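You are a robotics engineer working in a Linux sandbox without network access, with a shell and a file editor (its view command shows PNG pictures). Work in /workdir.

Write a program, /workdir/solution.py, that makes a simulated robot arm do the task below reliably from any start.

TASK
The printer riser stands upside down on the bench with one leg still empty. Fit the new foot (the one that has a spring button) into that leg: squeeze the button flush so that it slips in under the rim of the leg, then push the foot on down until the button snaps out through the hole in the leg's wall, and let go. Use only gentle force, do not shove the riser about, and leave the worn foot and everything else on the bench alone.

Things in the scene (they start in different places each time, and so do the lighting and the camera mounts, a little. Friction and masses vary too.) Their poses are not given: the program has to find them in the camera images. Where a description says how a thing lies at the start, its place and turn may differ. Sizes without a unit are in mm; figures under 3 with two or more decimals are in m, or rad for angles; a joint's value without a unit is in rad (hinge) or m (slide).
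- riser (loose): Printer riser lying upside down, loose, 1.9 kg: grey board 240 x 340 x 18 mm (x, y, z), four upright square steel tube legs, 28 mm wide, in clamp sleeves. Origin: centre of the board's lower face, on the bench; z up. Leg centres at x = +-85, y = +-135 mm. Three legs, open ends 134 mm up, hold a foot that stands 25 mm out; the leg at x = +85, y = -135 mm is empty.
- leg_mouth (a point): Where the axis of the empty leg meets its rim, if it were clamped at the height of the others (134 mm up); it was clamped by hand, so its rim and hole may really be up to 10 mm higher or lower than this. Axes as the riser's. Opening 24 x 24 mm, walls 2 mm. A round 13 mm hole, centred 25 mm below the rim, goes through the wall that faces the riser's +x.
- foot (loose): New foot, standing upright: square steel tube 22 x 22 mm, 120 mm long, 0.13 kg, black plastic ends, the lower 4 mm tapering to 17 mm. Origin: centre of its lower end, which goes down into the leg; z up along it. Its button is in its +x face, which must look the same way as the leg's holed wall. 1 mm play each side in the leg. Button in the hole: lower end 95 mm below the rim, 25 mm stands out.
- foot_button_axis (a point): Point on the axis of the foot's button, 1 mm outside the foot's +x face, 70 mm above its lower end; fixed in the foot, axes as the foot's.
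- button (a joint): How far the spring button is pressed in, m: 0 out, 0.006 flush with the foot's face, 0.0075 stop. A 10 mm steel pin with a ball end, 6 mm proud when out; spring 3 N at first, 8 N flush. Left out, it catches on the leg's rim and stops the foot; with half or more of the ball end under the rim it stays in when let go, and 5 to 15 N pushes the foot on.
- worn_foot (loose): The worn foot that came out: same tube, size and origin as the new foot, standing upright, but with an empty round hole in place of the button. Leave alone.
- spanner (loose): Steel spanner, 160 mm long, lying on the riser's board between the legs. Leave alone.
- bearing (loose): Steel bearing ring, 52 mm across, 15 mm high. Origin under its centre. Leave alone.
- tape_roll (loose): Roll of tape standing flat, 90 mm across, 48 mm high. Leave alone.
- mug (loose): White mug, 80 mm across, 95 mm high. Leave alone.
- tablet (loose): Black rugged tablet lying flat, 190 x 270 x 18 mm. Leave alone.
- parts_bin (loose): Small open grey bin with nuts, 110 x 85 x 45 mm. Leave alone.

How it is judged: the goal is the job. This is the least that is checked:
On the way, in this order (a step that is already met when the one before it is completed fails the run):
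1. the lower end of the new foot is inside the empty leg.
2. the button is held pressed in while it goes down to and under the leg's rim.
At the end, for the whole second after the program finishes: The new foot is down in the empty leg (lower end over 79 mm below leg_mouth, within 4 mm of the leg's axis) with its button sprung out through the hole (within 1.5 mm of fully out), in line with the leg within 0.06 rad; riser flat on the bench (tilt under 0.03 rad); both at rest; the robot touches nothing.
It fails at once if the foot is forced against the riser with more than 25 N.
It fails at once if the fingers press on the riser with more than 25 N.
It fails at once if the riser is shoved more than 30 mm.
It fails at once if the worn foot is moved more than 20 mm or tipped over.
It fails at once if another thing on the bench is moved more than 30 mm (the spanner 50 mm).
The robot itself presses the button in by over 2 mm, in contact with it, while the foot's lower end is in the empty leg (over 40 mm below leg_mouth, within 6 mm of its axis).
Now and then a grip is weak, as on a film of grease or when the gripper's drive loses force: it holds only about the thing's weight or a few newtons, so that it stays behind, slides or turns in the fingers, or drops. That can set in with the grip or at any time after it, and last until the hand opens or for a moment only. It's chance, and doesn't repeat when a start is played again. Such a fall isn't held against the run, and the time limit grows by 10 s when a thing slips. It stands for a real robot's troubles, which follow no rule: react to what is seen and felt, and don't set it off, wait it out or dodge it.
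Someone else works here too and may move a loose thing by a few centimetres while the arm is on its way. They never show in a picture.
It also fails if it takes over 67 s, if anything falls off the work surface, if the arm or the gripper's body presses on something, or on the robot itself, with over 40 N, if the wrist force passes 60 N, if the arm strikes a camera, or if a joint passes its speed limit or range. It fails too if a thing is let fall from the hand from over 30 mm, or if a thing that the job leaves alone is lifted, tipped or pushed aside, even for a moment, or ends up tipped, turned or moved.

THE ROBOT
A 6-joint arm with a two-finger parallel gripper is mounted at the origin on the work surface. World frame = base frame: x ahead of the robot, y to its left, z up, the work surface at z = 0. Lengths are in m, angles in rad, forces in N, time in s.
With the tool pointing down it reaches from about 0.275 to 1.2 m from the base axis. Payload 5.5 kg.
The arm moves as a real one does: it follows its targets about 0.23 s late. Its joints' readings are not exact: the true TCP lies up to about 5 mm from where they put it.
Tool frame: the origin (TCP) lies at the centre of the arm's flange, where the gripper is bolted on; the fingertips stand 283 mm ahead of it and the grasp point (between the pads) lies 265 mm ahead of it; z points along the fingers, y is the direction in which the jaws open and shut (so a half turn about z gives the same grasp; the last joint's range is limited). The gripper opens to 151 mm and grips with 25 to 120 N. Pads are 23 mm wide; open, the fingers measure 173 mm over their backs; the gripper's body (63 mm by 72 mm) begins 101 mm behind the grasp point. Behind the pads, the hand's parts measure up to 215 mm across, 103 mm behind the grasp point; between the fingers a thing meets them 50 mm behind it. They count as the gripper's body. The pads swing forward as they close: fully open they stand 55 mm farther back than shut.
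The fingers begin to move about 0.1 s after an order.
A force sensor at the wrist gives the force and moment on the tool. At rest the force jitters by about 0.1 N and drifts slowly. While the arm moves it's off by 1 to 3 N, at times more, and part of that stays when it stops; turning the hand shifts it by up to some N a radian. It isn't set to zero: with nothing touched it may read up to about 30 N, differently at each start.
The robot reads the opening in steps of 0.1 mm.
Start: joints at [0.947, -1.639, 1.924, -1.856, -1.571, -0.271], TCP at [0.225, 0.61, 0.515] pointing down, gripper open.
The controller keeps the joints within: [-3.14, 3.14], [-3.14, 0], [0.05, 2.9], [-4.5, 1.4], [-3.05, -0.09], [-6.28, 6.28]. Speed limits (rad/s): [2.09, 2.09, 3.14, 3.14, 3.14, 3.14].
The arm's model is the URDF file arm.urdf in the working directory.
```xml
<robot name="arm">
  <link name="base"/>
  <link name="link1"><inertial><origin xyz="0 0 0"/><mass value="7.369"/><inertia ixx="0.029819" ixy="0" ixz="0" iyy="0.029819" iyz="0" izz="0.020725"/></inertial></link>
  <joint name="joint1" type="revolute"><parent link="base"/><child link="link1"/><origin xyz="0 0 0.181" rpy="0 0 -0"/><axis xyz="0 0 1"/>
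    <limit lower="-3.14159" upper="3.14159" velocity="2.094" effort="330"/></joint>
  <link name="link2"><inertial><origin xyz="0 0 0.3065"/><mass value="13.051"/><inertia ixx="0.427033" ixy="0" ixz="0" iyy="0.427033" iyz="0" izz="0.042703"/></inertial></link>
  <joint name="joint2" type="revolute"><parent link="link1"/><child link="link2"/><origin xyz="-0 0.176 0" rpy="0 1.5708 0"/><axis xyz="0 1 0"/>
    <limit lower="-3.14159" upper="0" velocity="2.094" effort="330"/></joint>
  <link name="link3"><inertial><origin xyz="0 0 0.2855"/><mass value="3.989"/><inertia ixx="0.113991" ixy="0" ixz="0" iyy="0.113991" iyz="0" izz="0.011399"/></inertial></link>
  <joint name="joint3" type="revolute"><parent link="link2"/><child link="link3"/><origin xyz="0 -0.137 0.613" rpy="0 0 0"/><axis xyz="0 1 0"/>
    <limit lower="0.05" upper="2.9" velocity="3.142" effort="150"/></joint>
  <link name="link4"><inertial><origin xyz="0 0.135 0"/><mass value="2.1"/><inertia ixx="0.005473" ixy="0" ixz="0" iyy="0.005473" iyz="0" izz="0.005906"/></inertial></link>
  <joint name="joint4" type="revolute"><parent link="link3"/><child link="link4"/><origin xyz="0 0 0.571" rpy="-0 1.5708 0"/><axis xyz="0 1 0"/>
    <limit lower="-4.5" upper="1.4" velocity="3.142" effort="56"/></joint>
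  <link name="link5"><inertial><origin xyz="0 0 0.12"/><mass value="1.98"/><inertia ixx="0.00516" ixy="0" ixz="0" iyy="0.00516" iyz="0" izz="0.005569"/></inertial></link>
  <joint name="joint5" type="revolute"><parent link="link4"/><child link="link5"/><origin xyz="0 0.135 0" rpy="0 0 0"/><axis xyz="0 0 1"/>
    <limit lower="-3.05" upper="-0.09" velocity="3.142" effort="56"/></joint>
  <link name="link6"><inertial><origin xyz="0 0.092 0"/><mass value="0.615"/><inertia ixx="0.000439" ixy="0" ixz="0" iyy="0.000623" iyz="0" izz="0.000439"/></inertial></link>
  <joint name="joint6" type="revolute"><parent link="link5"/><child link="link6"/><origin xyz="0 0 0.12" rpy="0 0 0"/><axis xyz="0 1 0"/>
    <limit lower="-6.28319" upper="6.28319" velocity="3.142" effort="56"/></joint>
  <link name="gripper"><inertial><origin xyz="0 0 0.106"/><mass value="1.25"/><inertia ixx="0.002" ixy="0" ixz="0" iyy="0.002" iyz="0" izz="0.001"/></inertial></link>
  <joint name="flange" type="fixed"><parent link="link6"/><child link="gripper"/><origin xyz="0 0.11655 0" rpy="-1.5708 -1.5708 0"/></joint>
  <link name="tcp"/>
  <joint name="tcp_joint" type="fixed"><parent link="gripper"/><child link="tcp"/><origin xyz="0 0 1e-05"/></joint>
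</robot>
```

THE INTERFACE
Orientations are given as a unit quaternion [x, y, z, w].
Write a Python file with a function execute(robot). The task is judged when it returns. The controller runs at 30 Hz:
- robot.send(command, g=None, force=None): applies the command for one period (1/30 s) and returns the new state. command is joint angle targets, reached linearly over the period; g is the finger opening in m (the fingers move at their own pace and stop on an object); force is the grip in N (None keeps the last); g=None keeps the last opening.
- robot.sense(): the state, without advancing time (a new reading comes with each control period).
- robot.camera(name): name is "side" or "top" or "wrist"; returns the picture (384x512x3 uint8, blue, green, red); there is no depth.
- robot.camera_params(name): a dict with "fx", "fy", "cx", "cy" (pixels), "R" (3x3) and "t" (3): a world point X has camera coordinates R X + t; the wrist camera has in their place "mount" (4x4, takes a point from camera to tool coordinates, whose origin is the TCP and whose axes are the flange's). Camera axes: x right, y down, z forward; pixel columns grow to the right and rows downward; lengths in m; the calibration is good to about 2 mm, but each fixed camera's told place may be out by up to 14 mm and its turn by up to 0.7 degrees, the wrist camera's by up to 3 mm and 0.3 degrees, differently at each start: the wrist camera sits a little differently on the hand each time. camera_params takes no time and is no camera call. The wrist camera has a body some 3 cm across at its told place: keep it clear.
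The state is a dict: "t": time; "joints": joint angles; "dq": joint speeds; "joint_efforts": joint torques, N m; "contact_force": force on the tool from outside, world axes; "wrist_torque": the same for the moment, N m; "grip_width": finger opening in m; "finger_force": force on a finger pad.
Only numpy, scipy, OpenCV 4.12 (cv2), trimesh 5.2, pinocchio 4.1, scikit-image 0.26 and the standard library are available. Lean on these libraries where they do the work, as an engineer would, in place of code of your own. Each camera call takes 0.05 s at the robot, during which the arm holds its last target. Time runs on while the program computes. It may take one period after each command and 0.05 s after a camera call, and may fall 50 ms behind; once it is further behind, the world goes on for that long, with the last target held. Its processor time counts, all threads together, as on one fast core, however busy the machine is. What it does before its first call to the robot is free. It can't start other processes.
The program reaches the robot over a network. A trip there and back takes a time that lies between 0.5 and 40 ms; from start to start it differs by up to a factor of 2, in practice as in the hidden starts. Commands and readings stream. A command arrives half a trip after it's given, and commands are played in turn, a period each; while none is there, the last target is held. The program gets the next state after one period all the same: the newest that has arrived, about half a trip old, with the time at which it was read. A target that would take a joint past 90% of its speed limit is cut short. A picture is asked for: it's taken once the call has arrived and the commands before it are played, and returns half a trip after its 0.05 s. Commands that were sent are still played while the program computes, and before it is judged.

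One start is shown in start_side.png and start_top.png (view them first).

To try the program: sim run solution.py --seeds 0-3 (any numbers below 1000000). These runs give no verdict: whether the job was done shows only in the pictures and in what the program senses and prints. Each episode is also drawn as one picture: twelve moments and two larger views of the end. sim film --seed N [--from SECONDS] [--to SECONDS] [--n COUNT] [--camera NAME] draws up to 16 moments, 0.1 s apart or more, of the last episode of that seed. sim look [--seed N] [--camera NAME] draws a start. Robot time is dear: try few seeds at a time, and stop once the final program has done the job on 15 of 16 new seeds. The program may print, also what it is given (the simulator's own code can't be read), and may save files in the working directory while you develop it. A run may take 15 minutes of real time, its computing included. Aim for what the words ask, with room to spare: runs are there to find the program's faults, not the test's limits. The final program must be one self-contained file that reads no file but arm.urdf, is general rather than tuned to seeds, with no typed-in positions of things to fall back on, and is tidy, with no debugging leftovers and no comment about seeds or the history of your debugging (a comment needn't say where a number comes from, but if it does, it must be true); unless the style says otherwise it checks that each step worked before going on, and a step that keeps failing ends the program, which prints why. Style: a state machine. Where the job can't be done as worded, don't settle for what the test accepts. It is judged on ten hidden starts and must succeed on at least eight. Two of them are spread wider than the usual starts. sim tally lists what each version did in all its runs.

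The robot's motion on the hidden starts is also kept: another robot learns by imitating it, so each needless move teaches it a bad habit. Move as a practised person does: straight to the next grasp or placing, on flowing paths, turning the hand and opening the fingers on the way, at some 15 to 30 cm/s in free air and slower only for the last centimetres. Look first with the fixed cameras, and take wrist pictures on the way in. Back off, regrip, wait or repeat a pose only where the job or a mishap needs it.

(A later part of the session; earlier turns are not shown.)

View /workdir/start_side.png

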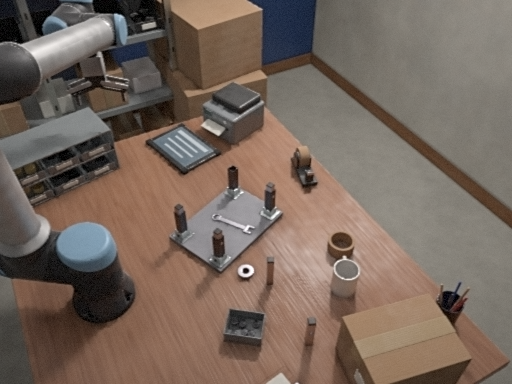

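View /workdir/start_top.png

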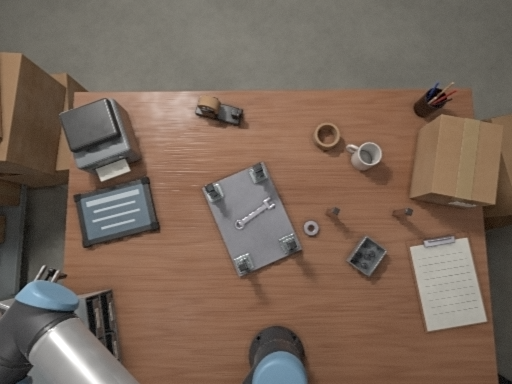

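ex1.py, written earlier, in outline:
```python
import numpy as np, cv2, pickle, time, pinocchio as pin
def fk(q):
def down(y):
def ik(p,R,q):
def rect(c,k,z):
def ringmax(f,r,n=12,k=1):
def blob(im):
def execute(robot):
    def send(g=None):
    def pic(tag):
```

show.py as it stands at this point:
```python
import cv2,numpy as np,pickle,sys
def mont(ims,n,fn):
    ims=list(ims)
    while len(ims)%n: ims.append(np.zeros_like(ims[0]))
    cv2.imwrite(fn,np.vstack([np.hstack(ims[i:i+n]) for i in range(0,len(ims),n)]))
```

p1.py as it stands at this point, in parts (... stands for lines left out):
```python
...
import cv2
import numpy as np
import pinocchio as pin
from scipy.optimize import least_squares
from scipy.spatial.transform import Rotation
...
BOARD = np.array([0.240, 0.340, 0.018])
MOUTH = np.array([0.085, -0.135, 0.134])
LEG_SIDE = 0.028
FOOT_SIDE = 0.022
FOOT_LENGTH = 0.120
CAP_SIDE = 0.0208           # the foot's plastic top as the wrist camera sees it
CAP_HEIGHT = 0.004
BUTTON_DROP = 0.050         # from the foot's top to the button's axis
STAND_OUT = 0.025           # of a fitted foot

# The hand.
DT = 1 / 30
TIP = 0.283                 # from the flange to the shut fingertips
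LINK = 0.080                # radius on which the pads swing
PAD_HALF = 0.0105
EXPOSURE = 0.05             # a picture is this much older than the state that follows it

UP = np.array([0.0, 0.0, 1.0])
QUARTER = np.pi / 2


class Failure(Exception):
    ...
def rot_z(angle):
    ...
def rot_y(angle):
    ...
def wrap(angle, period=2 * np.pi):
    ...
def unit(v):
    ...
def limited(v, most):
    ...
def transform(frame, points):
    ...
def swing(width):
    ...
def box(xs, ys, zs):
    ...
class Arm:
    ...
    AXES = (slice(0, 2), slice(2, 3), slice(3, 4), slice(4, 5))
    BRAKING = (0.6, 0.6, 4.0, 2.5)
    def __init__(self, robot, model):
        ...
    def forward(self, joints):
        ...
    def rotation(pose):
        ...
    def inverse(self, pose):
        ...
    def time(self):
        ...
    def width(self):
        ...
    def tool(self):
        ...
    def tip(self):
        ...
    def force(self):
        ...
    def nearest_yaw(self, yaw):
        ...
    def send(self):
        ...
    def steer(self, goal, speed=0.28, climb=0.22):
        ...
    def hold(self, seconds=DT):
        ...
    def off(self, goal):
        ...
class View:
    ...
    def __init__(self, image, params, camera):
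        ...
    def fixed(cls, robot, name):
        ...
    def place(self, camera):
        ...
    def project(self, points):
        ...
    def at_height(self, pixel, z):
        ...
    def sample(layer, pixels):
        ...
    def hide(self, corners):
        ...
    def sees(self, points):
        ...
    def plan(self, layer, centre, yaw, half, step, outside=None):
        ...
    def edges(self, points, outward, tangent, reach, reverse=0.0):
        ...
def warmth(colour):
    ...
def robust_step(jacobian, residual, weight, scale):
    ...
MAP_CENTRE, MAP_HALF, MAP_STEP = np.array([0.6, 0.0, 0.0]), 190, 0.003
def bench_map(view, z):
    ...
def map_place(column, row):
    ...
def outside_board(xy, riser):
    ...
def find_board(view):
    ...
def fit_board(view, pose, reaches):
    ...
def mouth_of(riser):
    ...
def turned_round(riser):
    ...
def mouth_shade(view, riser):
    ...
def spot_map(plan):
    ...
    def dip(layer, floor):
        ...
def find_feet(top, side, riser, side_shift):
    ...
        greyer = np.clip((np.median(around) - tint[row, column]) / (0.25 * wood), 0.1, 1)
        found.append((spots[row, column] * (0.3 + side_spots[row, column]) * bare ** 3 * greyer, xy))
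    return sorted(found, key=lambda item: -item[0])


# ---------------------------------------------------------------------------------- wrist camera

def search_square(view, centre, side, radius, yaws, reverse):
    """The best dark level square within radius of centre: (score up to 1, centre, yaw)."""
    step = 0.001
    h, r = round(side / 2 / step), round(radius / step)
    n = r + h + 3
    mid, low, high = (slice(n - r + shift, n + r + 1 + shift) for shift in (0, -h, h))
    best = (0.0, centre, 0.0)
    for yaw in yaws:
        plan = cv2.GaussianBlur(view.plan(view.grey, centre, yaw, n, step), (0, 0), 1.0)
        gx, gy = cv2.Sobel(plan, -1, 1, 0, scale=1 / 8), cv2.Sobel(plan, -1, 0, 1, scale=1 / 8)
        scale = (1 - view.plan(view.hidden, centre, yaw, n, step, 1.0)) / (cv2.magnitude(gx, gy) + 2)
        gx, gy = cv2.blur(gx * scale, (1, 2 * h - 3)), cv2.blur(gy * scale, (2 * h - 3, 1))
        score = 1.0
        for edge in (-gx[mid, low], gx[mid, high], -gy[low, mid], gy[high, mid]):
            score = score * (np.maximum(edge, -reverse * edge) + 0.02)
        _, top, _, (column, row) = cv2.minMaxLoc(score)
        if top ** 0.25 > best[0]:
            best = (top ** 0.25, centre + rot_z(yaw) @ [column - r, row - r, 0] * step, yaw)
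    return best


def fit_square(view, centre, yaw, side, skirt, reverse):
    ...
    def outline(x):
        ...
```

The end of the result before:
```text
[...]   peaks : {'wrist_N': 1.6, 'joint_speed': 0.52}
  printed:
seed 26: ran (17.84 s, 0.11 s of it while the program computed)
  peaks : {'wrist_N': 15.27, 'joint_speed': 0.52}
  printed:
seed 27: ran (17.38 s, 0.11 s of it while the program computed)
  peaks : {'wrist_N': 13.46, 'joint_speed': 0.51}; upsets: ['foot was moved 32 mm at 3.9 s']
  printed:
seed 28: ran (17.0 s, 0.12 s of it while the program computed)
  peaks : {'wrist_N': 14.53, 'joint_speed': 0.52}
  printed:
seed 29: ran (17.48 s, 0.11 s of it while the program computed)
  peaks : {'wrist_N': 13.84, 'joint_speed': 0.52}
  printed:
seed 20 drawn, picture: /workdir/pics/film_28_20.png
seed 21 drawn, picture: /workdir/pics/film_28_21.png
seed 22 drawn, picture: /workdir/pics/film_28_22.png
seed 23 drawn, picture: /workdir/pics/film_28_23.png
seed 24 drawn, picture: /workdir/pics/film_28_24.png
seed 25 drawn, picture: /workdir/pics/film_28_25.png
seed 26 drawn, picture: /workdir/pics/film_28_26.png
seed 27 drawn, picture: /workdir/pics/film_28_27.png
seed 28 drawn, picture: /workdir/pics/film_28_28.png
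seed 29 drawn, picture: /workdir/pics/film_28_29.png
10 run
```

```bash
cd /workdir; cat > dv.py <<'E'
import pickle,numpy as np,pinocchio as pin
from ex1 import fk
from show import mont
np.set_printoptions(suppress=True,precision=2,linewidth=220)
def load(t,s): return pickle.load(open('/workdir/d/%s_%d.pkl'%(t,s),'rb'))
def tip(q): T=fk(q); return T[:3,3]+.283*T[:3,2]
E
python3 - <<'E'
from dv import *
for s in (21,26):
  o=load('c',s);a,b=o['notes'][0][0],o['notes'][1][0]
  z0=o['log'][a][3]['contact_force']
  for q,g,f,st in o['log'][b-28:b+8]: print(round(st['t'],2),round(tip(q)[2]*1e3,2),round(tip(st['joints'])[2]*1e3,2),st['contact_force']-z0)
  print()
mont([p['im'] for p in load('c',25)['pics'] if p['cam']=='wrist'][:20],5,'m.png')
E
```

View /workdir/m.png

```text
9.57 118.27 119.25 [ 0.17 -0.18  0.02]
9.6 118.13 119.11 [ 0.12 -0.18  0.05]
9.63 118.0 118.98 [ 0.11 -0.23  0.01]
9.67 117.87 118.84 [ 0.17 -0.19  0.23]
9.7 117.73 118.71 [ 0.2  -0.02  0.02]
9.73 117.6 118.57 [-0.02  0.06  0.2 ]
9.77 117.47 118.44 [ 0.02 -0.03  0.13]
9.8 117.33 118.31 [-0.22 -0.02 -0.02]
9.83 117.2 118.17 [-0.07 -0.11 -0.11]
9.87 117.07 118.04 [-0.03 -0.03 -0.08]
9.9 116.93 117.91 [ 0.04 -0.09 -0.17]
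9.93 116.8 117.77 [ 0.14 -0.17 -0.28]
9.97 116.67 117.64 [ 0.02 -0.19 -0.15]
10.0 116.53 117.58 [ 0.15 -0.02  3.09]
10.03 116.4 117.55 [-0.19  0.32  4.5 ]
10.07 116.27 117.53 [-0.28  0.56  5.94]
10.1 116.27 117.52 [-0.33  0.5   7.5 ]
10.13 116.27 117.5 [-0.62  0.46  8.84]
10.17 116.27 117.47 [-0.55  0.48 10.05]
10.2 116.27 117.46 [-0.64  0.54 11.1 ]
10.23 116.27 117.45 [-0.6   0.85 11.82]
10.27 116.27 117.45 [-0.76  0.84 12.48]
10.3 116.27 117.43 [-0.61  0.95 12.65]
10.33 116.27 117.43 [-0.7   0.89 13.13]
10.37 116.27 117.43 [-0.67  0.92 13.32]
10.4 116.27 117.42 [-0.66  0.9  13.56]
10.43 116.27 117.43 [-0.73  0.95 13.67]
10.47 116.27 117.42 [-0.72  0.86 13.75]
10.5 117.27 117.42 [-0.67  0.87 13.79]
10.53 119.27 117.42 [-0.74  0.89 13.96]
10.57 122.27 117.44 [-0.66  0.92 13.03]
10.6 126.27 117.51 [-0.34  0.61  9.75]
10.63 131.27 117.64 [0.08 0.13 2.7 ]
10.67 137.27 117.99 [ 0.08  0.1  -1.19]
10.7 144.27 118.92 [ 0.   -0.11 -1.11]
10.73 151.6 120.63 [ 0.03 -0.05 -1.19]

10.5 118.0 119.01 [-0.02 -0.04  0.19]
10.53 117.87 118.88 [-0.22  0.07  0.18]
10.57 117.73 118.75 [-0.14  0.03  0.12]
10.6 117.6 118.6 [-0.03  0.02  0.  ]
10.63 117.47 118.47 [0.04 0.09 0.23]
10.67 117.33 118.34 [0.11 0.15 0.12]
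10.7 117.2 118.21 [-0.01  0.23  0.17]
10.73 117.07 118.08 [-0.06  0.06  0.02]
10.77 116.93 117.94 [0.01 0.07 0.05]
10.8 116.8 117.81 [ 0.06  0.1  -0.02]
10.83 116.67 117.67 [-0.01  0.09  0.02]
10.87 116.53 117.53 [ 0.05  0.07 -0.  ]
10.9 116.4 117.4 [-0.22  0.17  0.73]
10.93 116.27 117.36 [-0.5   0.12  3.67]
10.97 116.13 117.35 [-0.59  0.28  5.01]
11.0 116.0 117.32 [-0.52  0.62  6.6 ]
11.03 116.0 117.3 [-0.71  0.91  8.04]
11.07 116.0 117.28 [-0.64  0.7   9.42]
11.1 116.0 117.26 [-0.72  0.77 10.93]
11.13 116.0 117.25 [-0.84  0.83 12.09]
11.17 116.0 117.25 [-0.88  0.98 12.92]
11.2 116.0 117.23 [-0.9   1.05 13.4 ]
11.23 116.0 117.23 [-0.96  1.02 14.07]
11.27 116.0 117.23 [-1.01  1.17 14.36]
11.3 116.0 117.22 [-1.02  1.02 14.67]
11.33 116.0 117.22 [-1.    0.96 14.84]
11.37 116.0 117.22 [-1.05  1.01 14.97]
11.4 116.0 117.22 [-1.05  0.98 15.01]
11.43 117.0 117.22 [-1.1   1.06 15.08]
11.47 119.0 117.21 [-1.    0.9  15.21]
11.5 122.0 117.22 [-0.98  0.98 14.92]
11.53 126.0 117.28 [-0.79  0.88 12.49]
11.57 131.0 117.39 [-0.32  0.29  5.94]
11.6 137.0 117.66 [-0.03 -0.1  -0.86]
11.63 144.0 118.39 [-0.2  -0.02 -1.04]
11.67 151.33 119.88 [ 0.18 -0.28 -1.22]
```

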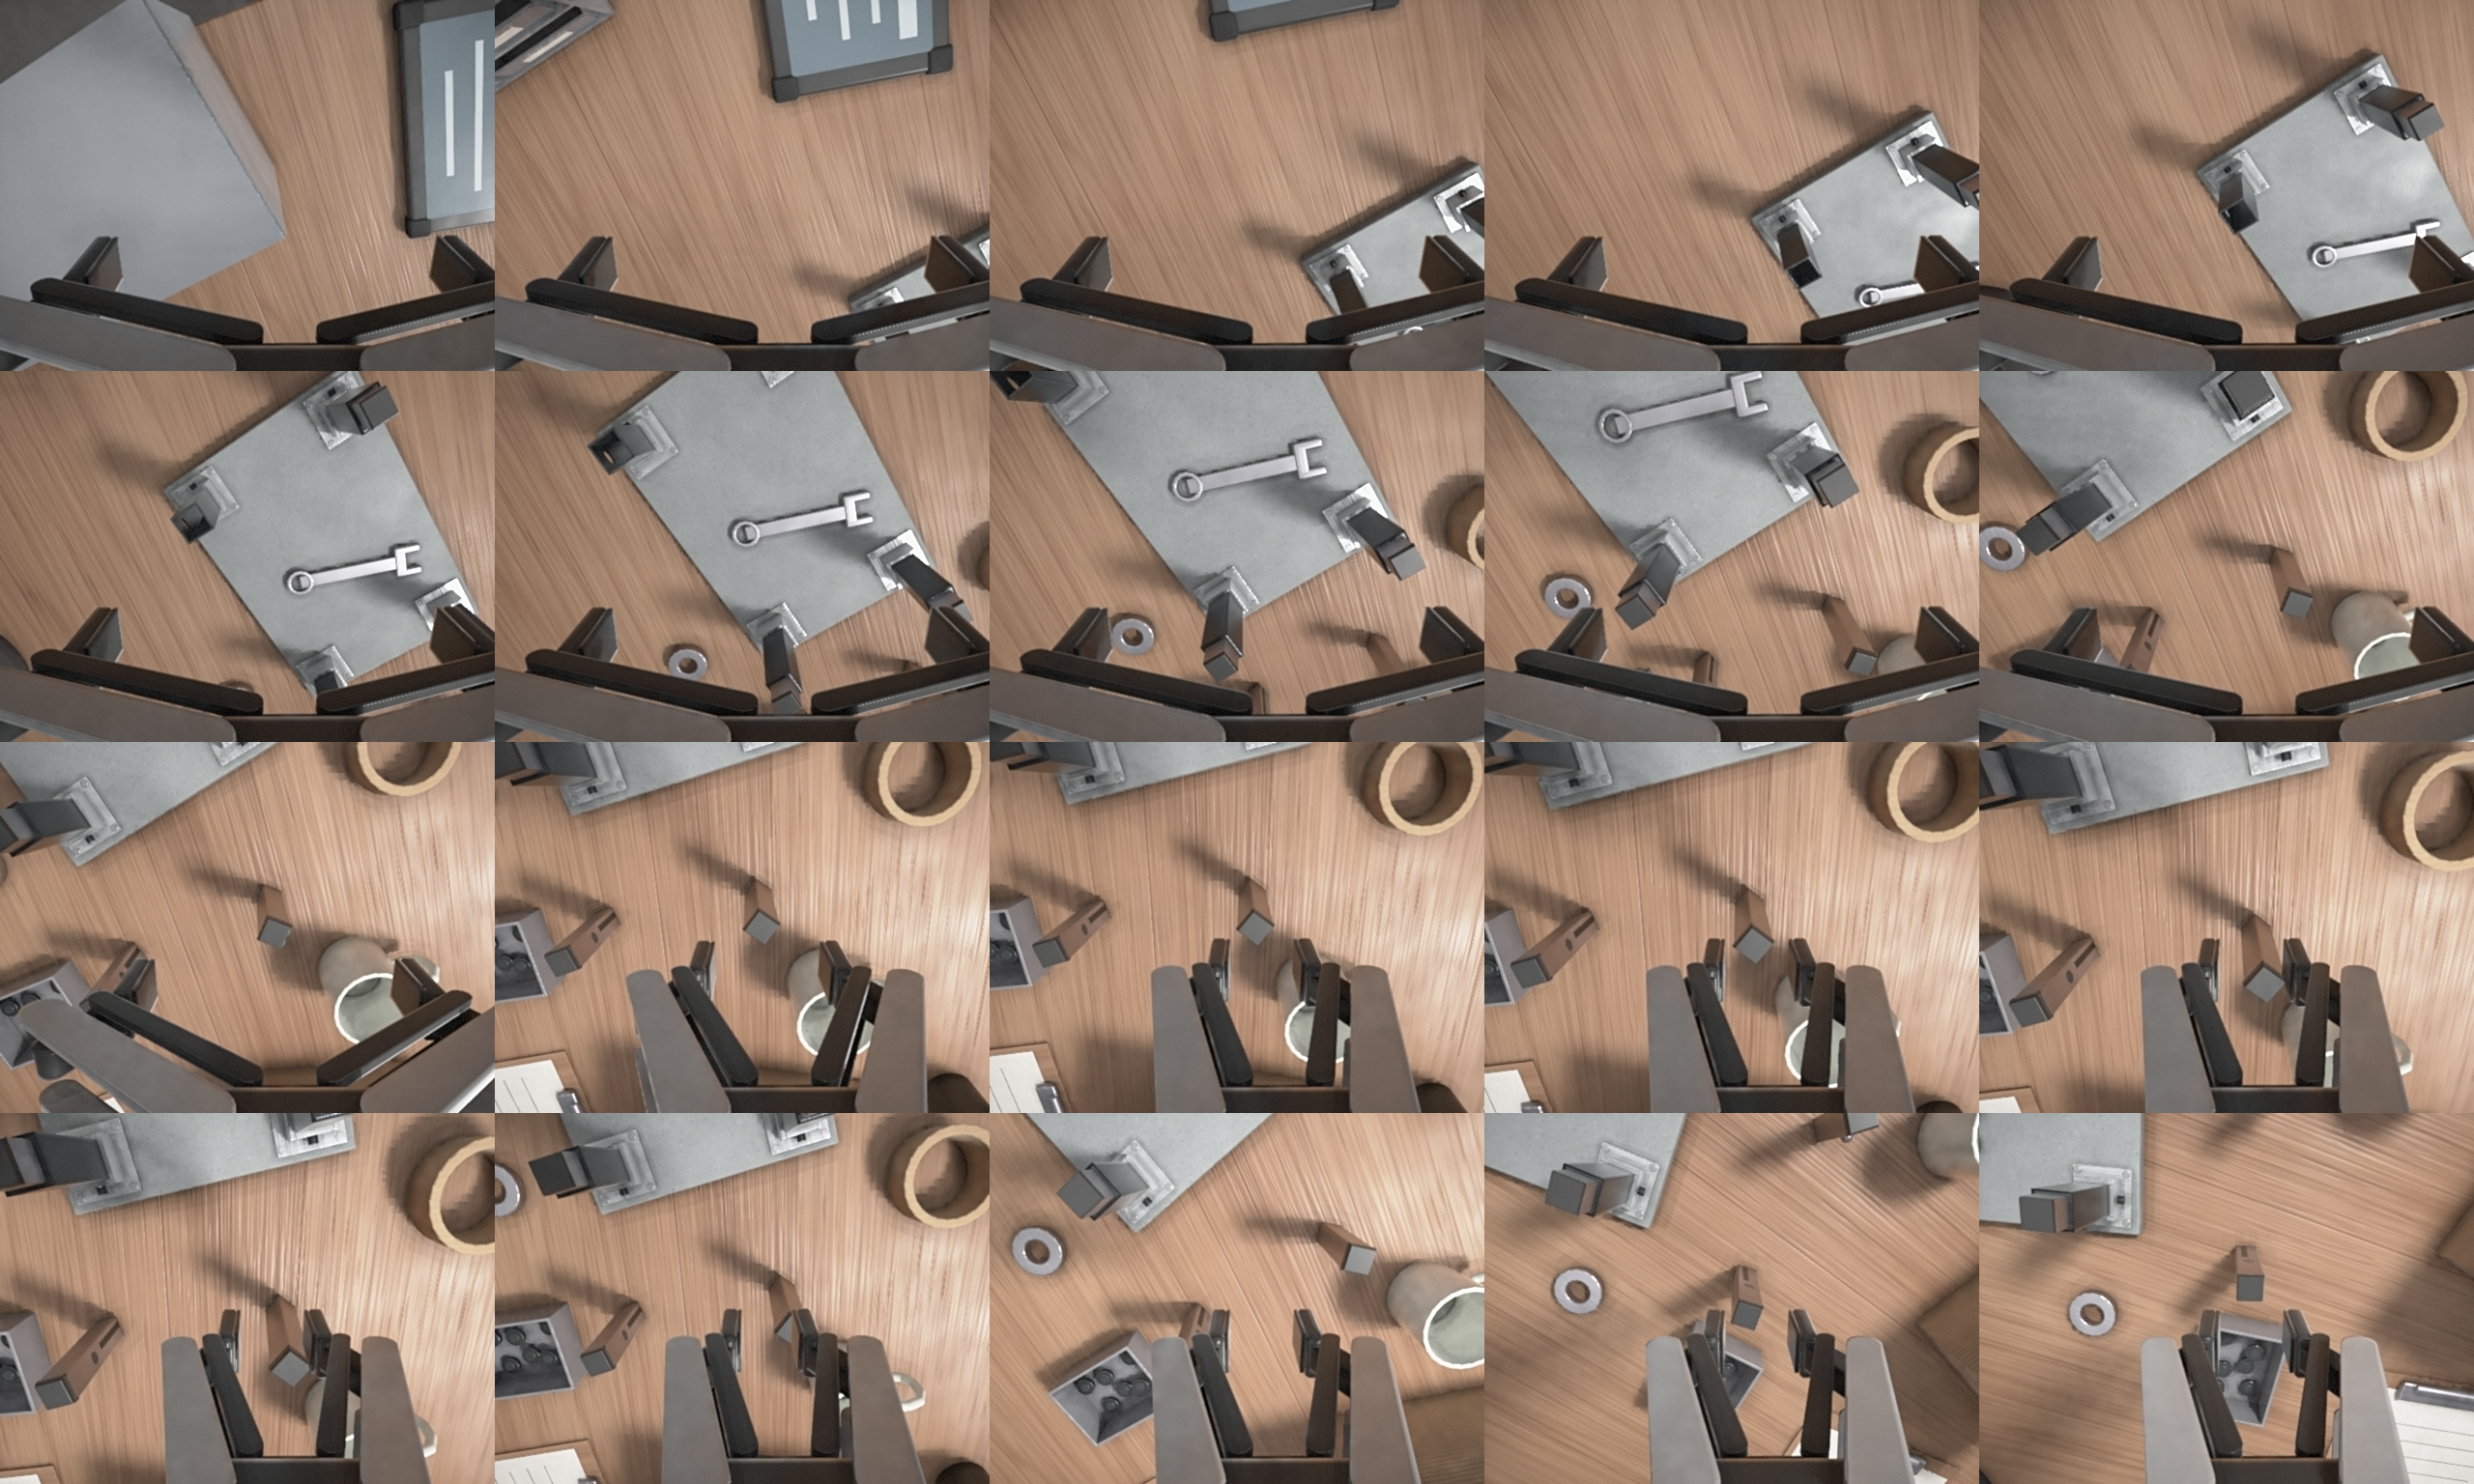

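```bash
cd /workdir; python3 - <<'E'
s=open('p1.py').read()
s=s.replace('''def search_square(view, centre, side, radius, yaws, reverse):
    """The best dark level square within radius of centre: (score up to 1, centre, yaw)."""''','''def search_square(view, centre, side, radius, yaws, reverse, avoid=()):
    """The best dark level square within radius of centre: (score up to 1, centre, yaw)."""''')
s=s.replace('''        _, top, _, (column, row) = cv2.minMaxLoc(score)
''','''        for place in avoid:
            spot = np.round((place - centre) @ rot_z(yaw)[:, :2] / step + r).astype(int)
            cv2.circle(score, spot.tolist(), 2 * h + 4, 0, -1)
        _, top, _, (column, row) = cv2.minMaxLoc(score)
''')
open('p1.py','w').write(s)
E
cat > p2.py <<'E'


class Landmark:
    """A level square seen with the wrist camera: a foot's cap or the leg's rim."""

    def __init__(self, xy, height, leeway, yaw=None):
        self.centre = np.r_[xy, height]
        self.height, self.leeway = height, leeway
        self.yaw = yaw
        self.sightings = []     # since it last moved: (tool frame, pixel, pixel error, yaw)
        self.missed = 0         # pictures in a row that should have shown it and did not


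class WristCamera:
    """Takes pictures and fits the mount, the bench's height and the landmarks to all of them."""

    def __init__(self, robot, arm):
        self.robot, self.arm = robot, arm
        self.params = robot.camera_params("wrist")
        self.told = np.array(self.params["mount"])
        self.correction = np.zeros(6)
        self.bench = 0.0
        self.pad_edges = []     # (point in the tool frame, pixel, image normal)
        self.landmarks = []
        self.taken = -np.inf

    def mount(self, correction=None):
        correction = self.correction if correction is None else correction
        mount = self.told.copy()
        mount[:3, 3] += correction[:3]
        mount[:3, :3] = mount[:3, :3] @ pin.exp3(correction[3:])
        return mount

    def shoot(self):
        """A picture, placed in the world, with the hand's parts masked."""
        before = self.arm.width
        image = self.robot.camera("wrist")
        state = self.arm.state = self.robot.sense()
        self.taken = state["t"]
        view = View(image, self.params, self.mount())
        view.tool = self.arm.forward(state["joints"] - EXPOSURE * state["dq"])
        view.drift = self.arm.forward(np.array(state["joints"])) @ np.linalg.inv(view.tool)
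        view.width = state["grip_width"]
        if abs(view.width - before) < 2e-4 and view.width > 0.033:
            self.measure_pads(view)
        for width in (before, view.width):
            half, tip = width / 2, TIP - swing(width)
            for sign in (-1, 1):
                view.hide(box((-0.012, 0.012), (half - 0.001, half + 0.012), (tip - 0.06, tip + 0.001))
                          * [1, sign, 1])
                view.hide(np.vstack([box((-0.018, 0.018), (half + 0.003, half + 0.038), [tip - 0.052]),
                                     box((-0.018, 0.018), (0.006, 0.04), [0.16])]) * [1, sign, 1])
        view.hidden[340:] = 1
        view.place(view.tool @ self.mount())
        return view

    def measure_pads(self, view):
        """Note where the fingertips' outlines lie; view is placed in the tool frame."""
        half, tip = view.width / 2 + PAD_GAP, TIP - swing(view.width)
        for sign in (-1, 1):
            inner = box(np.linspace(-0.007, 0.007, 9), [sign * half], [tip])
            end = box([PAD_HALF], sign * (half + np.linspace(0.0035, 0.0065, 5)), [tip])
            for points, outward, tangent in ((inner, [0, -sign, 0], [1, 0, 0]), (end, [1, 0, 0], [0, 1, 0])):
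                reach = 9 if len(self.pad_edges) < 8 else 4
                pixels, normal, contrast = view.edges(points, np.array(outward), np.array(tangent), reach)
                shift = np.sum((pixels - view.project(points)) * normal, 1)
                if contrast.min() > 5 and np.ptp(shift) < 1.0:
                    self.pad_edges.append((points.mean(0), pixels.mean(0), normal.mean(0)))

    def note(self, landmark, view, centre, yaw):
        pixel = view.project(centre)
        smear = np.linalg.norm(view.project(transform(view.drift, centre)) - pixel)
        landmark.sightings.append((view.tool, pixel, np.hypot(0.4, 0.06 * smear), yaw))
        landmark.centre, landmark.yaw, landmark.missed = centre, yaw, 0

    def adjust(self, view):
        """Bundle adjustment. Each landmark ends up on its latest line of sight."""
        seen = [mark for mark in self.landmarks if mark.sightings]
        sightings = [(i, *s[:3]) for i, mark in enumerate(seen) for s in mark.sightings]
        owner = np.array([s[0] for s in sightings], int)
        to_tool = np.linalg.inv(np.reshape([s[1] for s in sightings], (-1, 4, 4)))
        pixels = np.reshape([s[2] for s in sightings], (-1, 2))
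        errors = np.reshape([s[3] for s in sightings], (-1, 1))
        pads, pad_pixels, pad_normals = (np.reshape([edge[i] for edge in self.pad_edges], (-1, n))
                                         for i, n in enumerate((3, 2, 2)))
        heights = np.array([mark.height for mark in seen])
        leeways = np.array([mark.leeway for mark in seen])
        spread = np.r_[[1.7] * 3, [3.0] * 3, 2.0]      # mount in mm and mrad, bench in mm

        def residuals(x):
            view.place(self.mount(x[:6] / 1000))
            centres = x[7:].reshape(-1, 3) / 1000
            in_tool = np.einsum("nij,nj->ni", to_tool[:, :3, :3], centres[owner]) + to_tool[:, :3, 3]
            misses = np.r_[((view.project(in_tool) - pixels) / errors).ravel(),
                           np.sum((view.project(pads) - pad_pixels) * pad_normals, 1) / 0.5]
            return np.r_[misses / (1 + (misses / 2) ** 2) ** 0.25, x[:7] / spread,
                         (centres[:, 2] - heights - x[6] / 1000) / leeways]

        start = np.r_[self.correction, self.bench, np.ravel([mark.centre for mark in seen])]
        x = least_squares(residuals, 1000 * start, method="lm", xtol=1e-5, ftol=1e-3).x / 1000
        self.correction, self.bench = x[:6], x[6]
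        for mark, centre in zip(seen, x[7:].reshape(-1, 3)):
            places, weights = [], 0.5 ** np.arange(len(mark.sightings))[::-1]
            for tool, pixel, _, _ in mark.sightings:
                view.place(tool @ self.mount())
                places.append(view.at_height(pixel, centre[2]))
            weights = weights / np.array([s[2] for s in mark.sightings]) ** 2
            mark.centre = np.average(places, 0, weights)
            mark.yaw += np.average([wrap(s[3] - mark.yaw, QUARTER) for s in mark.sightings], 0, weights)
        view.place(view.tool @ self.mount())
E
sed -i 's/^PAD_HALF = 0.0105/PAD_HALF = 0.0105\nPAD_GAP = 0.0/' p1.py
cat > t9.py <<'E'
import sys
exec(open('p1.py').read()+open('p2.py').read())
from dv import *
MODEL=pin.buildModelFromUrdf('arm.urdf')
class Play:
    def __init__(s,o): s.o=o;s.st=o['log'][0][3]
    def sense(s): return s.st
    def camera_params(s,n): return s.o['params'][n]
    def camera(s,n): s.st=s.p['b'];return s.p['im']
def plain(view,c,yaw):
    g=np.linspace(-.006,.006,5);p=view.sample(view.colour,view.project(c+box(g,g,[0])@rot_z(yaw).T))
    return np.std(p.mean(1)),warmth(p.mean(0))
def run(seed,verbose=False,until=None):
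    o=load('c',seed);r=Play(o);arm=Arm(r,MODEL);cam=WristCamera(r,arm)
    r.p=o['pics'][0];top=View.fixed(r,'top');r.p=o['pics'][1];side=View.fixed(r,'side')
    x=find_board(top);xs=fit_board(side,x,(.035,.02,.01,.005));sh=(xs-x)[:2]
    feet=[Landmark(f[1]+.4*sh,.12,.0002) for f in sorted(find_feet(top,side,x,sh)[:2],key=lambda f:-f[1][1])]
    cam.landmarks=feet;V=[];zA=None
    for k,p in enumerate(o['pics']):
        if p['cam']!='wrist':continue
        if k==o['notes'][0][1]: zA=(feet[0].centre[2],cam.correction.copy())
        arm.state=o['log'][max(p['n']-1,0)][3];r.p=p;v=cam.shoot();got=[]
        for i,f in enumerate(feet):
            if not v.sees(f.centre+box((-.03,0,.03),(-.03,0,.03),[0])).any(): continue
            sc,c,y=search_square(v,f.centre,.021,.05,np.arange(12)*np.pi/24,.6,[g.centre for g in feet if g is not f and g.sightings])
            sh,c,y,sd=fit_square(v,c,y,CAP_SIDE,.004,.6);pl=plain(v,c,y)
            ok=sc>.35 and sh>.55 and abs(sd-CAP_SIDE)<.0015 and pl[0]<6 and pl[1]<.3
            if verbose: print(k,i,ok,np.r_[sc,sh,sd*1e3,pl],(c-f.centre)[:2]*1e3,round(np.degrees(y)%90,1),round(v.eye[2],3))
            if ok:
                if np.linalg.norm(c-f.centre)>.008: f.sightings=[]
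                cam.note(f,v,c,y);got.append((i,sd))
        cam.adjust(v);V.append((v,[(i,feet[i].centre.copy(),feet[i].yaw,sd) for i,sd in got]))
    a,b=o['notes'][0][0],o['notes'][1][0];st=o['log'][b-1][3];F=st['contact_force'][2]-o['log'][a][3]['contact_force'][2]
    zt=tip(st['joints'])[2]+F*1.1e-5
    print(seed,'touch',np.r_[F,zt*1e3,zA[0]*1e3,(zA[0]-zt)*1e3,(feet[0].centre[2]-zt)*1e3],zA[1]*1e3,cam.correction*1e3,len(cam.pad_edges))
    return V,cam,zt,F
if __name__=='__main__':
    V,*_=run(25,True)
    mont([np.where(v.hidden[...,None]>0,v.colour*.7+[60,0,0],v.colour).astype(np.uint8) for v,_ in [V[9],V[10],V[14],V[19]]],2,'m.png')
    for s in range(20,30): run(s)
E
python3 t9.py
```

View /workdir/m.png

```text
10 0 False [ 0.63  0.57 19.73 12.16  0.4 ] [16.14 13.6 ] 16.0 0.413
11 0 False [ 0.59  0.3  19.97 15.33  0.4 ] [-7.87 41.55] 26.9 0.412
11 1 False [ 0.48  0.42 21.02 16.4   0.38] [39.42 49.8 ] 87.7 0.412
12 0 False [ 0.6   0.38 21.28 15.42  0.41] [-2.22 27.78] 27.3 0.412
12 1 False [ 0.56  0.29 20.07  9.43  0.33] [-20.63  43.55] 36.7 0.412
13 0 False [ 0.59  0.32 19.37 16.67  0.44] [-4.3  23.74] 44.0 0.411
13 1 True [ 0.74  0.75 20.48  1.14  0.  ] [-0.58 -4.33] 16.3 0.411
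14 0 False [ 0.63  0.43 20.47 18.98  0.37] [-14.82  27.76] 88.8 0.409
14 1 True [ 0.74  0.72 21.69  1.49  0.  ] [-0.    0.91] 16.3 0.409
15 0 False [ 0.6   0.59 19.82 21.06  0.35] [-15.06  32.86] 89.9 0.378
15 1 True [ 0.75  0.67 21.83  1.56  0.  ] [1.06 0.71] 16.5 0.378
16 0 False [ 0.6   0.31 20.13 16.65  0.45] [-9.63 32.42] 56.4 0.357
16 1 True [ 0.74  0.83 21.71  2.16  0.  ] [0.  0.9] 16.0 0.357
17 0 False [ 0.59  0.22 20.57 17.49  0.46] [-11.15  36.86] 48.2 0.354
17 1 True [ 0.74  0.65 21.55  1.64  0.01] [-4.3  -1.37] 17.1 0.354
18 0 False [ 0.62  0.34 20.54 17.01  0.45] [-11.35  29.51] 57.7 0.41
18 1 True [ 0.74  0.86 20.38  1.44  0.  ] [ 2.36 -0.65] 16.5 0.41
19 0 False [ 0.63  0.33 19.08 15.91  0.45] [-15.56  19.79] 69.3 0.411
19 1 False [ 0.64  0.72 20.79 27.55 -0.01] [-46.44  21.06] 4.4 0.411
20 0 False [ 0.59  0.33 19.93 12.65  0.38] [-30.47   8.67] 86.9 0.411
20 1 True [ 0.86  0.94 20.46  1.41  0.  ] [ 0.53 -1.84] 15.8 0.411
21 1 True [ 0.87  0.89 20.75  1.29  0.  ] [ 1.2  -0.74] 16.2 0.411
22 1 True [ 0.87  0.81 20.67  1.17  0.  ] [ 0.23 -0.08] 15.9 0.408
23 1 True [ 0.87  0.97 20.91  1.36  0.  ] [0.81 0.15] 15.5 0.378
24 1 False [ 0.87  0.92 20.86  7.09 -0.  ] [ 0.35 -0.08] 15.7 0.358
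25 1 True [ 0.85  0.94 20.76  1.67  0.  ] [ 0.05 -0.08] 16.8 0.409
26 1 True [ 0.77  0.92 20.57  0.99  0.  ] [ 0.18 -0.15] 16.8 0.41
27 0 True [ 0.83  0.61 21.32  2.04  0.  ] [ -4.07 -11.1 ] 52.2 0.41
27 1 True [ 0.74  0.82 20.78  1.53  0.  ] [0.48 0.52] 16.1 0.41
28 0 True [ 0.8   0.61 22.03  1.89  0.  ] [ 0.1  -0.14] 49.1 0.41
28 1 True [ 0.8   0.9  21.04  1.35 -0.  ] [0.53 0.45] 15.8 0.41
25 touch [  0.3  110.05 120.     9.95   5.7 ] [0.14 1.72 1.49 0.22 0.83 1.48] [ 0.13  0.85  1.97 -0.04  3.87 -1.29] 43
20 touch [ 13.74 117.56 118.3    0.73  -1.84] [-0.77 -0.36  2.06 -0.06 -0.24 -1.02] [-0.24 -2.47  2.83 -3.44  8.87 -5.7 ] 36
21 touch [ 13.75 117.57 118.57   1.    -0.96] [-0.92  0.39 -0.83  1.06  0.24 -0.55] [-1.1  -0.46  1.13 -1.92  0.91 -4.32] 24
22 touch [ 13.35 117.88 118.64   0.76  -1.96] [-0.43 -0.5   0.26  3.02 -1.23  0.94] [-0.23 -0.96  0.46  1.46  0.75 -0.06] 49
23 touch [ 14.22 117.64 117.61  -0.03  -0.61] [-0.65 -0.67  3.38  2.52 -0.73 -3.88] [-0.98 -1.48  3.3   4.46  2.69 -5.39] 38
24 touch [ 13.2  117.35 115.91  -1.43  -1.7 ] [-2.98  1.2   0.24 -1.05  3.35 -2.42] [-3.13  0.73  0.2  -0.41  5.51 -4.35] 25
25 touch [  0.3  110.05 120.     9.95   5.7 ] [0.14 1.72 1.49 0.22 0.83 1.48] [ 0.13  0.85  1.97 -0.04  3.87 -1.29] 43
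26 touch [ 15.01 117.38 118.64   1.26  -0.77] [ 0.71 -0.66  1.74  4.16  3.65 -2.14] [ 0.5  -0.87  1.68  4.86  4.66 -4.11] 33
27 touch [ 13.32 117.72 116.38  -1.34  -1.47] [-1.93 -2.2   0.12  3.6  -1.05 -1.11] [-2.05 -2.79  0.12  4.25  1.6  -1.26] 46
28 touch [ 14.12 117.63 117.94   0.31  -0.57] [-2.45  0.61 -0.13 -0.44  1.75 -2.33] [-2.27  0.46  0.03 -1.14  1.93 -5.29] 31
29 touch [ 13.88 117.74 117.2   -0.54  -3.36] [-0.41 -1.26  2.62  4.97  3.32  1.83] [-0.05 -1.91  2.99  2.21  6.33  1.01] 50
```

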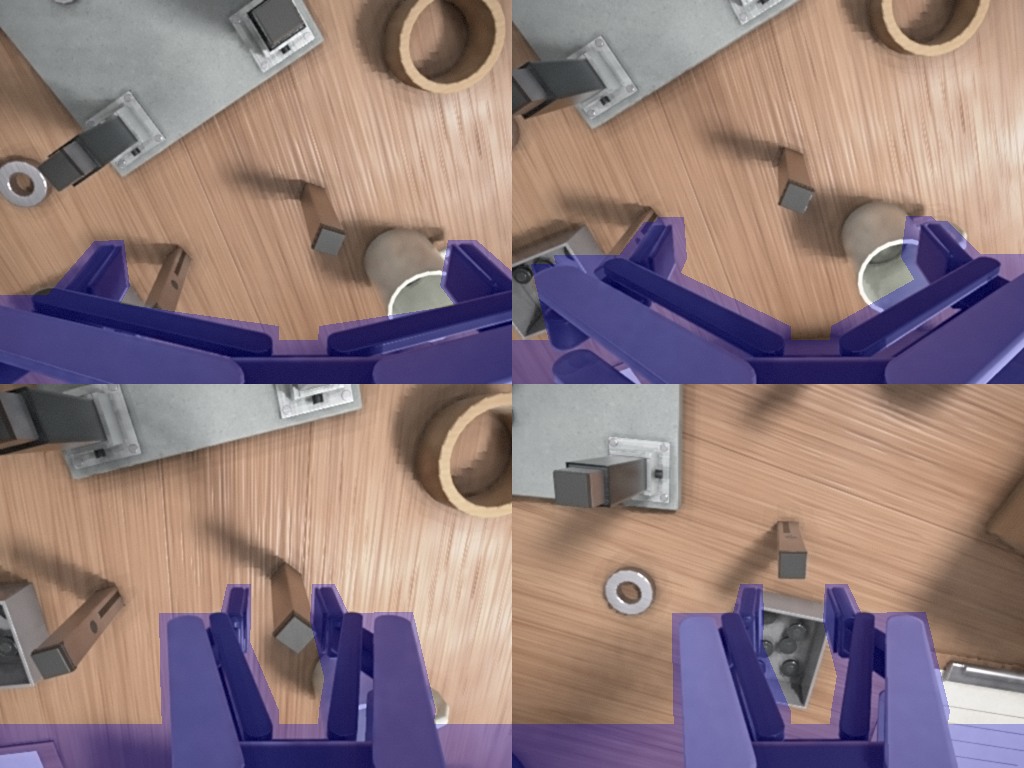

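```bash
cd /workdir; python3 - <<'E'
s=open('p1.py').read()
s=s.replace('''def search_square(view, centre, side, radius, yaws, reverse, avoid=()):
    """The best dark level square within radius of centre: (score up to 1, centre, yaw)."""''','''def cap_fill(view):
    """Near 1 where the picture is plain grey, as a foot's cap is."""
    smooth = cv2.GaussianBlur(view.grey, (0, 0), 1.0)
    slope = cv2.magnitude(cv2.Sobel(smooth, -1, 1, 0), cv2.Sobel(smooth, -1, 0, 1)) / 8
    return np.clip(1.2 - warmth(view.colour) / 0.35, 0, 1) / (1 + (slope / 3) ** 2)


def search_square(view, fill, centre, side, radius, yaws, reverse, avoid=()):
    """The best level square with this fill within radius of centre: (score up to 1, centre, yaw)."""''')
s=s.replace('''        score = 1.0
''','''        inside = cv2.blur(view.plan(fill, centre, yaw, n, step), (2 * h - 7, 2 * h - 7))
        score = inside[mid, mid] ** 4
''')
s=s.replace("+ 0.02)\n        for place","+ 0.05)\n        for place")
open('p1.py','w').write(s)
s=open('t9.py').read()
s=s.replace("search_square(v,f.centre","search_square(v,cap_fill(v),f.centre").replace("pl[0]<6","pl[0]<9").replace("sh>.55","sh>.45")
s=s.replace("cam.note(f,v,c,y);","cam.note(f,v,c,y);v.q=p['b']['joints']-.05*p['b']['dq'];v.dq=p['b']['dq'];ALL.append((seed,i,len(f.sightings)==1,v.q,v.dq,f.sightings[-1][1],sd,sh,c,sc));").replace("def plain","ALL=[]\ndef plain")
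s=s.replace("    for s in range(20,30): run(s)","""    ALL.clear();PE={};Z={}
    for s in range(20,30):
        V,cam,zt,F=run(s);PE[s]=cam.pad_edges;Z[s]=(load('c',s)['log'][load('c',s)['notes'][1][0]-1][3]['joints'],F)
    pickle.dump((ALL,PE,Z,cam.params),open('d/obs.pkl','wb'))""")
s=s.replace("            if verbose:","            if verbose or (not ok and sc>.35) or (ok and sc<.5):")
open('t9.py','w').write(s)
E
python3 t9.py
```

```text
10 0 False [ 0.47  0.8  22.43  3.63  0.  ] [-4.74 -4.77] 51.9 0.413
11 0 True [ 0.45  0.77 21.5   2.5   0.01] [-2.27 -6.33] 51.5 0.412
11 1 False [ 0.15  0.37 20.5   8.91  0.17] [-5.3  25.28] 44.0 0.412
12 0 True [ 0.56  0.86 21.59  1.74  0.  ] [ 1.44 -1.07] 50.6 0.412
12 1 False [ 0.3   0.48 19.66  5.09  0.06] [-10.84  30.71] 5.4 0.412
13 0 False [ 0.47  0.91 18.79  1.9   0.  ] [-0.03 -1.32] 52.3 0.412
13 1 True [ 0.76  0.69 20.72  1.25  0.  ] [-0.43 -4.27] 16.5 0.412
14 0 True [ 0.48  0.8  21.32  2.31  0.  ] [-0.23  0.23] 52.5 0.41
14 1 True [ 0.76  0.78 21.7   1.43  0.  ] [-0.13  0.77] 16.3 0.41
15 0 True [ 0.52  0.96 21.31  2.66  0.  ] [0.14 0.46] 51.8 0.379
15 1 True [ 0.76  0.61 21.92  1.54  0.  ] [ 1.1  -0.08] 15.8 0.379
16 0 True [ 0.5   0.78 21.61  2.07  0.  ] [-0.85  1.41] 51.7 0.357
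16 1 True [ 0.75  0.75 20.05  2.2   0.  ] [-0.96  0.23] 16.5 0.357
17 0 False [ 0.48  0.92 18.17  2.63  0.  ] [ 0.28 -2.42] 51.7 0.354
17 1 True [ 0.73  0.78 21.88  1.56  0.  ] [0.22 0.5 ] 16.0 0.354
18 0 False [ 0.09  0.16 20.94 19.33  0.13] [-6.63 -2.19] 10.3 0.41
18 1 True [ 0.72  0.89 20.69  1.44  0.  ] [ 0.54 -0.82] 16.4 0.41
19 0 True [ 0.54  0.71 21.46  4.45  0.  ] [-0.39 -0.49] 52.7 0.412
19 1 False [ 0.31  0.64 21.33 27.32 -0.01] [-48.29  21.47] 4.8 0.412
20 0 False [ 0.25  0.44 21.65  4.89  0.  ] [-1.23 -2.94] 50.8 0.411
20 1 True [ 0.85  0.97 20.72  1.42  0.  ] [-0.19 -0.88] 15.8 0.411
21 1 True [ 0.87  0.86 20.94  1.33  0.  ] [ 0.59 -0.33] 16.1 0.411
22 1 True [ 0.89  0.92 20.89  1.21  0.  ] [ 0.08 -0.07] 16.2 0.408
23 1 True [ 0.86  0.86 21.03  1.39  0.  ] [0.58 0.22] 15.6 0.378
24 1 True [ 0.8   0.92 20.97  7.02 -0.  ] [ 0.16 -0.06] 15.7 0.358
25 1 True [ 0.86  0.86 20.9   1.66  0.  ] [-0.09 -0.03] 17.0 0.409
26 1 True [ 0.78  0.94 20.69  0.94  0.  ] [0.01 0.06] 16.8 0.41
27 0 True [ 0.81  0.64 21.92  2.19  0.  ] [-0.87 -0.72] 51.8 0.41
27 1 True [ 0.75  0.76 20.91  1.57  0.  ] [0.4  0.79] 16.0 0.41
28 0 True [ 0.81  0.61 22.12  2.02  0.  ] [-0.35 -0.9 ] 50.3 0.41
28 1 True [ 0.82  0.9  21.09  1.32 -0.  ] [0.62 0.7 ] 15.7 0.41
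25 touch [  0.3  110.05 116.05   6.     4.01] [ 0.46  2.16  0.92 -0.03 -0.14  1.44] [-0.21  0.76  1.97  1.39  4.07 -1.19] 42
19 1 False [ 0.57  0.62 18.77  5.95  0.03] [ 1.07 -2.62] 58.8 0.411
27 1 False [ 0.77  0.66 17.93  1.5   0.06] [2.69 0.73] 57.3 0.41
20 touch [ 13.74 117.56 117.16  -0.4   -2.46] [-1.28 -0.25  1.82  2.55 -0.79 -0.13] [-0.74 -2.48  2.67 -1.07  9.01 -5.34] 40
9 0 False [ 0.64  0.78 18.65  1.98  0.03] [-2.41  2.12] 66.0 0.42
18 1 True [ 0.43  0.58 20.53  7.6   0.07] [-3.07  0.79] 65.4 0.413
19 0 False [ 0.71  0.94 18.87  1.89  0.03] [-0.97  2.67] 66.6 0.413
22 1 False [ 0.63  0.89 20.95 13.42  0.02] [0.27 0.02] 65.1 0.361
23 0 False [ 0.7   0.89 22.51  1.99  0.02] [ 0.63 -1.29] 67.3 0.412
21 touch [ 13.75 117.57 118.57   1.    -0.56] [-0.92  0.39 -0.83  1.06  0.24 -0.55] [-0.75  0.1   0.52 -2.38 -0.51 -3.62] 23
9 0 False [ 0.78  0.83 22.65  1.91  0.01] [0.6  4.24] 0.5 0.43
21 0 False [ 0.8   0.92 22.89  2.3   0.  ] [ 2.03 -1.02] 0.0 0.412
22 0 False [ 0.8   0.89 22.72  1.86  0.  ] [ 2.01 -0.97] 0.6 0.41
23 0 True [ 0.44  0.56 22.01  1.8   0.  ] [ 1.64 -2.34] 1.0 0.38
24 1 False [ 0.63  0.83 20.88 13.76  0.  ] [0.04 0.35] 69.5 0.36
25 0 False [ 0.81  0.81 22.46  1.96  0.  ] [-0.37  1.09] 0.9 0.41
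26 0 False [ 0.81  0.64 22.49  2.51  0.01] [-1.92  1.66] 89.9 0.412
22 touch [ 13.35 117.88 117.78  -0.1   -3.27] [-0.52 -0.35  0.2   3.54 -1.89  1.03] [-0.41 -0.82  0.36  2.43  0.11 -0.09] 48
13 0 False [ 0.67  0.94 21.3  12.26  0.02] [-0.02  1.04] 83.1 0.377
14 1 False [ 0.39  0.29 21.08  7.59  0.08] [ 6.2  -2.12] 83.3 0.356
15 1 True [ 0.37  0.45 20.45  7.55  0.03] [1.01 0.27] 63.6 0.354
16 1 False [ 0.54  0.93 18.45  3.52  0.02] [ 0.62 -0.94] 68.5 0.409
23 touch [ 14.22 117.64 118.84   1.2   -0.23] [-0.13 -0.52  2.05  3.04  1.03 -3.81] [-0.6  -1.53  2.87  3.62  3.74 -5.99] 27
14 1 False [ 0.36  0.33 20.1  10.8   0.06] [-25.54  30.6 ] 75.5 0.357
15 1 False [ 0.35  0.4  20.12  5.73  0.05] [-28.97  34.32] 64.7 0.355
19 1 False [ 0.75  0.81 18.78  1.63  0.01] [-2.02  0.11] 69.5 0.41
22 0 True [ 0.36  0.5  21.69  1.58  0.01] [-0.7   0.02] 43.9 0.411
24 0 False [ 0.4   0.69 18.32  3.01  0.01] [-1.21  0.51] 43.4 0.412
24 touch [ 13.2  117.35 116.73  -0.62  -1.18] [-3.16  1.3   0.14 -0.09  2.96 -2.31] [-3.35  0.47  0.1   0.53  6.72 -6.43] 25
10 0 False [ 0.47  0.8  22.43  3.63  0.  ] [-4.74 -4.77] 51.9 0.413
11 0 True [ 0.45  0.77 21.5   2.5   0.01] [-2.27 -6.33] 51.5 0.412
13 0 False [ 0.47  0.91 18.79  1.9   0.  ] [-0.03 -1.32] 52.3 0.412
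14 0 True [ 0.48  0.8  21.32  2.31  0.  ] [-0.23  0.23] 52.5 0.41
17 0 False [ 0.48  0.92 18.17  2.63  0.  ] [ 0.28 -2.42] 51.7 0.354
25 touch [  0.3  110.05 116.05   6.     4.01] [ 0.46  2.16  0.92 -0.03 -0.14  1.44] [-0.21  0.76  1.97  1.39  4.07 -1.19] 42
26 touch [ 15.01 117.38 118.23   0.85  -1.51] [ 0.67 -0.68  1.72  4.43  3.76 -2.14] [ 0.19 -1.28  1.52  6.18  6.28 -6.59] 30
27 touch [ 13.32 117.72 116.33  -1.4   -1.53] [-1.93 -2.22  0.12  3.61 -0.97 -1.11] [-2.06 -2.67  0.1   4.33  1.08 -1.19] 44
18 0 True [ 0.36  0.61 22.29  1.42  0.01] [ 1.92 -1.25] 63.0 0.413
23 0 False [ 0.7   0.92 22.89  1.68  0.02] [1.03 0.55] 62.9 0.412
28 touch [ 14.12 117.63 116.83  -0.8   -2.64] [-0.88  0.33 -0.33  2.93  2.75 -2.34] [-2.76  0.53 -0.26  1.65  1.34 -8.31] 29
18 1 True [ 0.41  0.47 21.94  4.76  0.03] [-0.33 -0.67] 77.5 0.409
21 1 False [ 0.7   0.97 22.43  4.45  0.02] [0.55 0.74] 77.1 0.407
23 1 False [ 0.44  0.92 22.04 21.83  0.02] [0.16 0.48] 77.0 0.357
29 touch [ 13.88 117.74 116.99  -0.75  -3.44] [-0.44 -1.34  2.61  5.1   3.69  1.8 ] [-0.07 -1.94  2.99  2.31  6.5   1.03] 51
```

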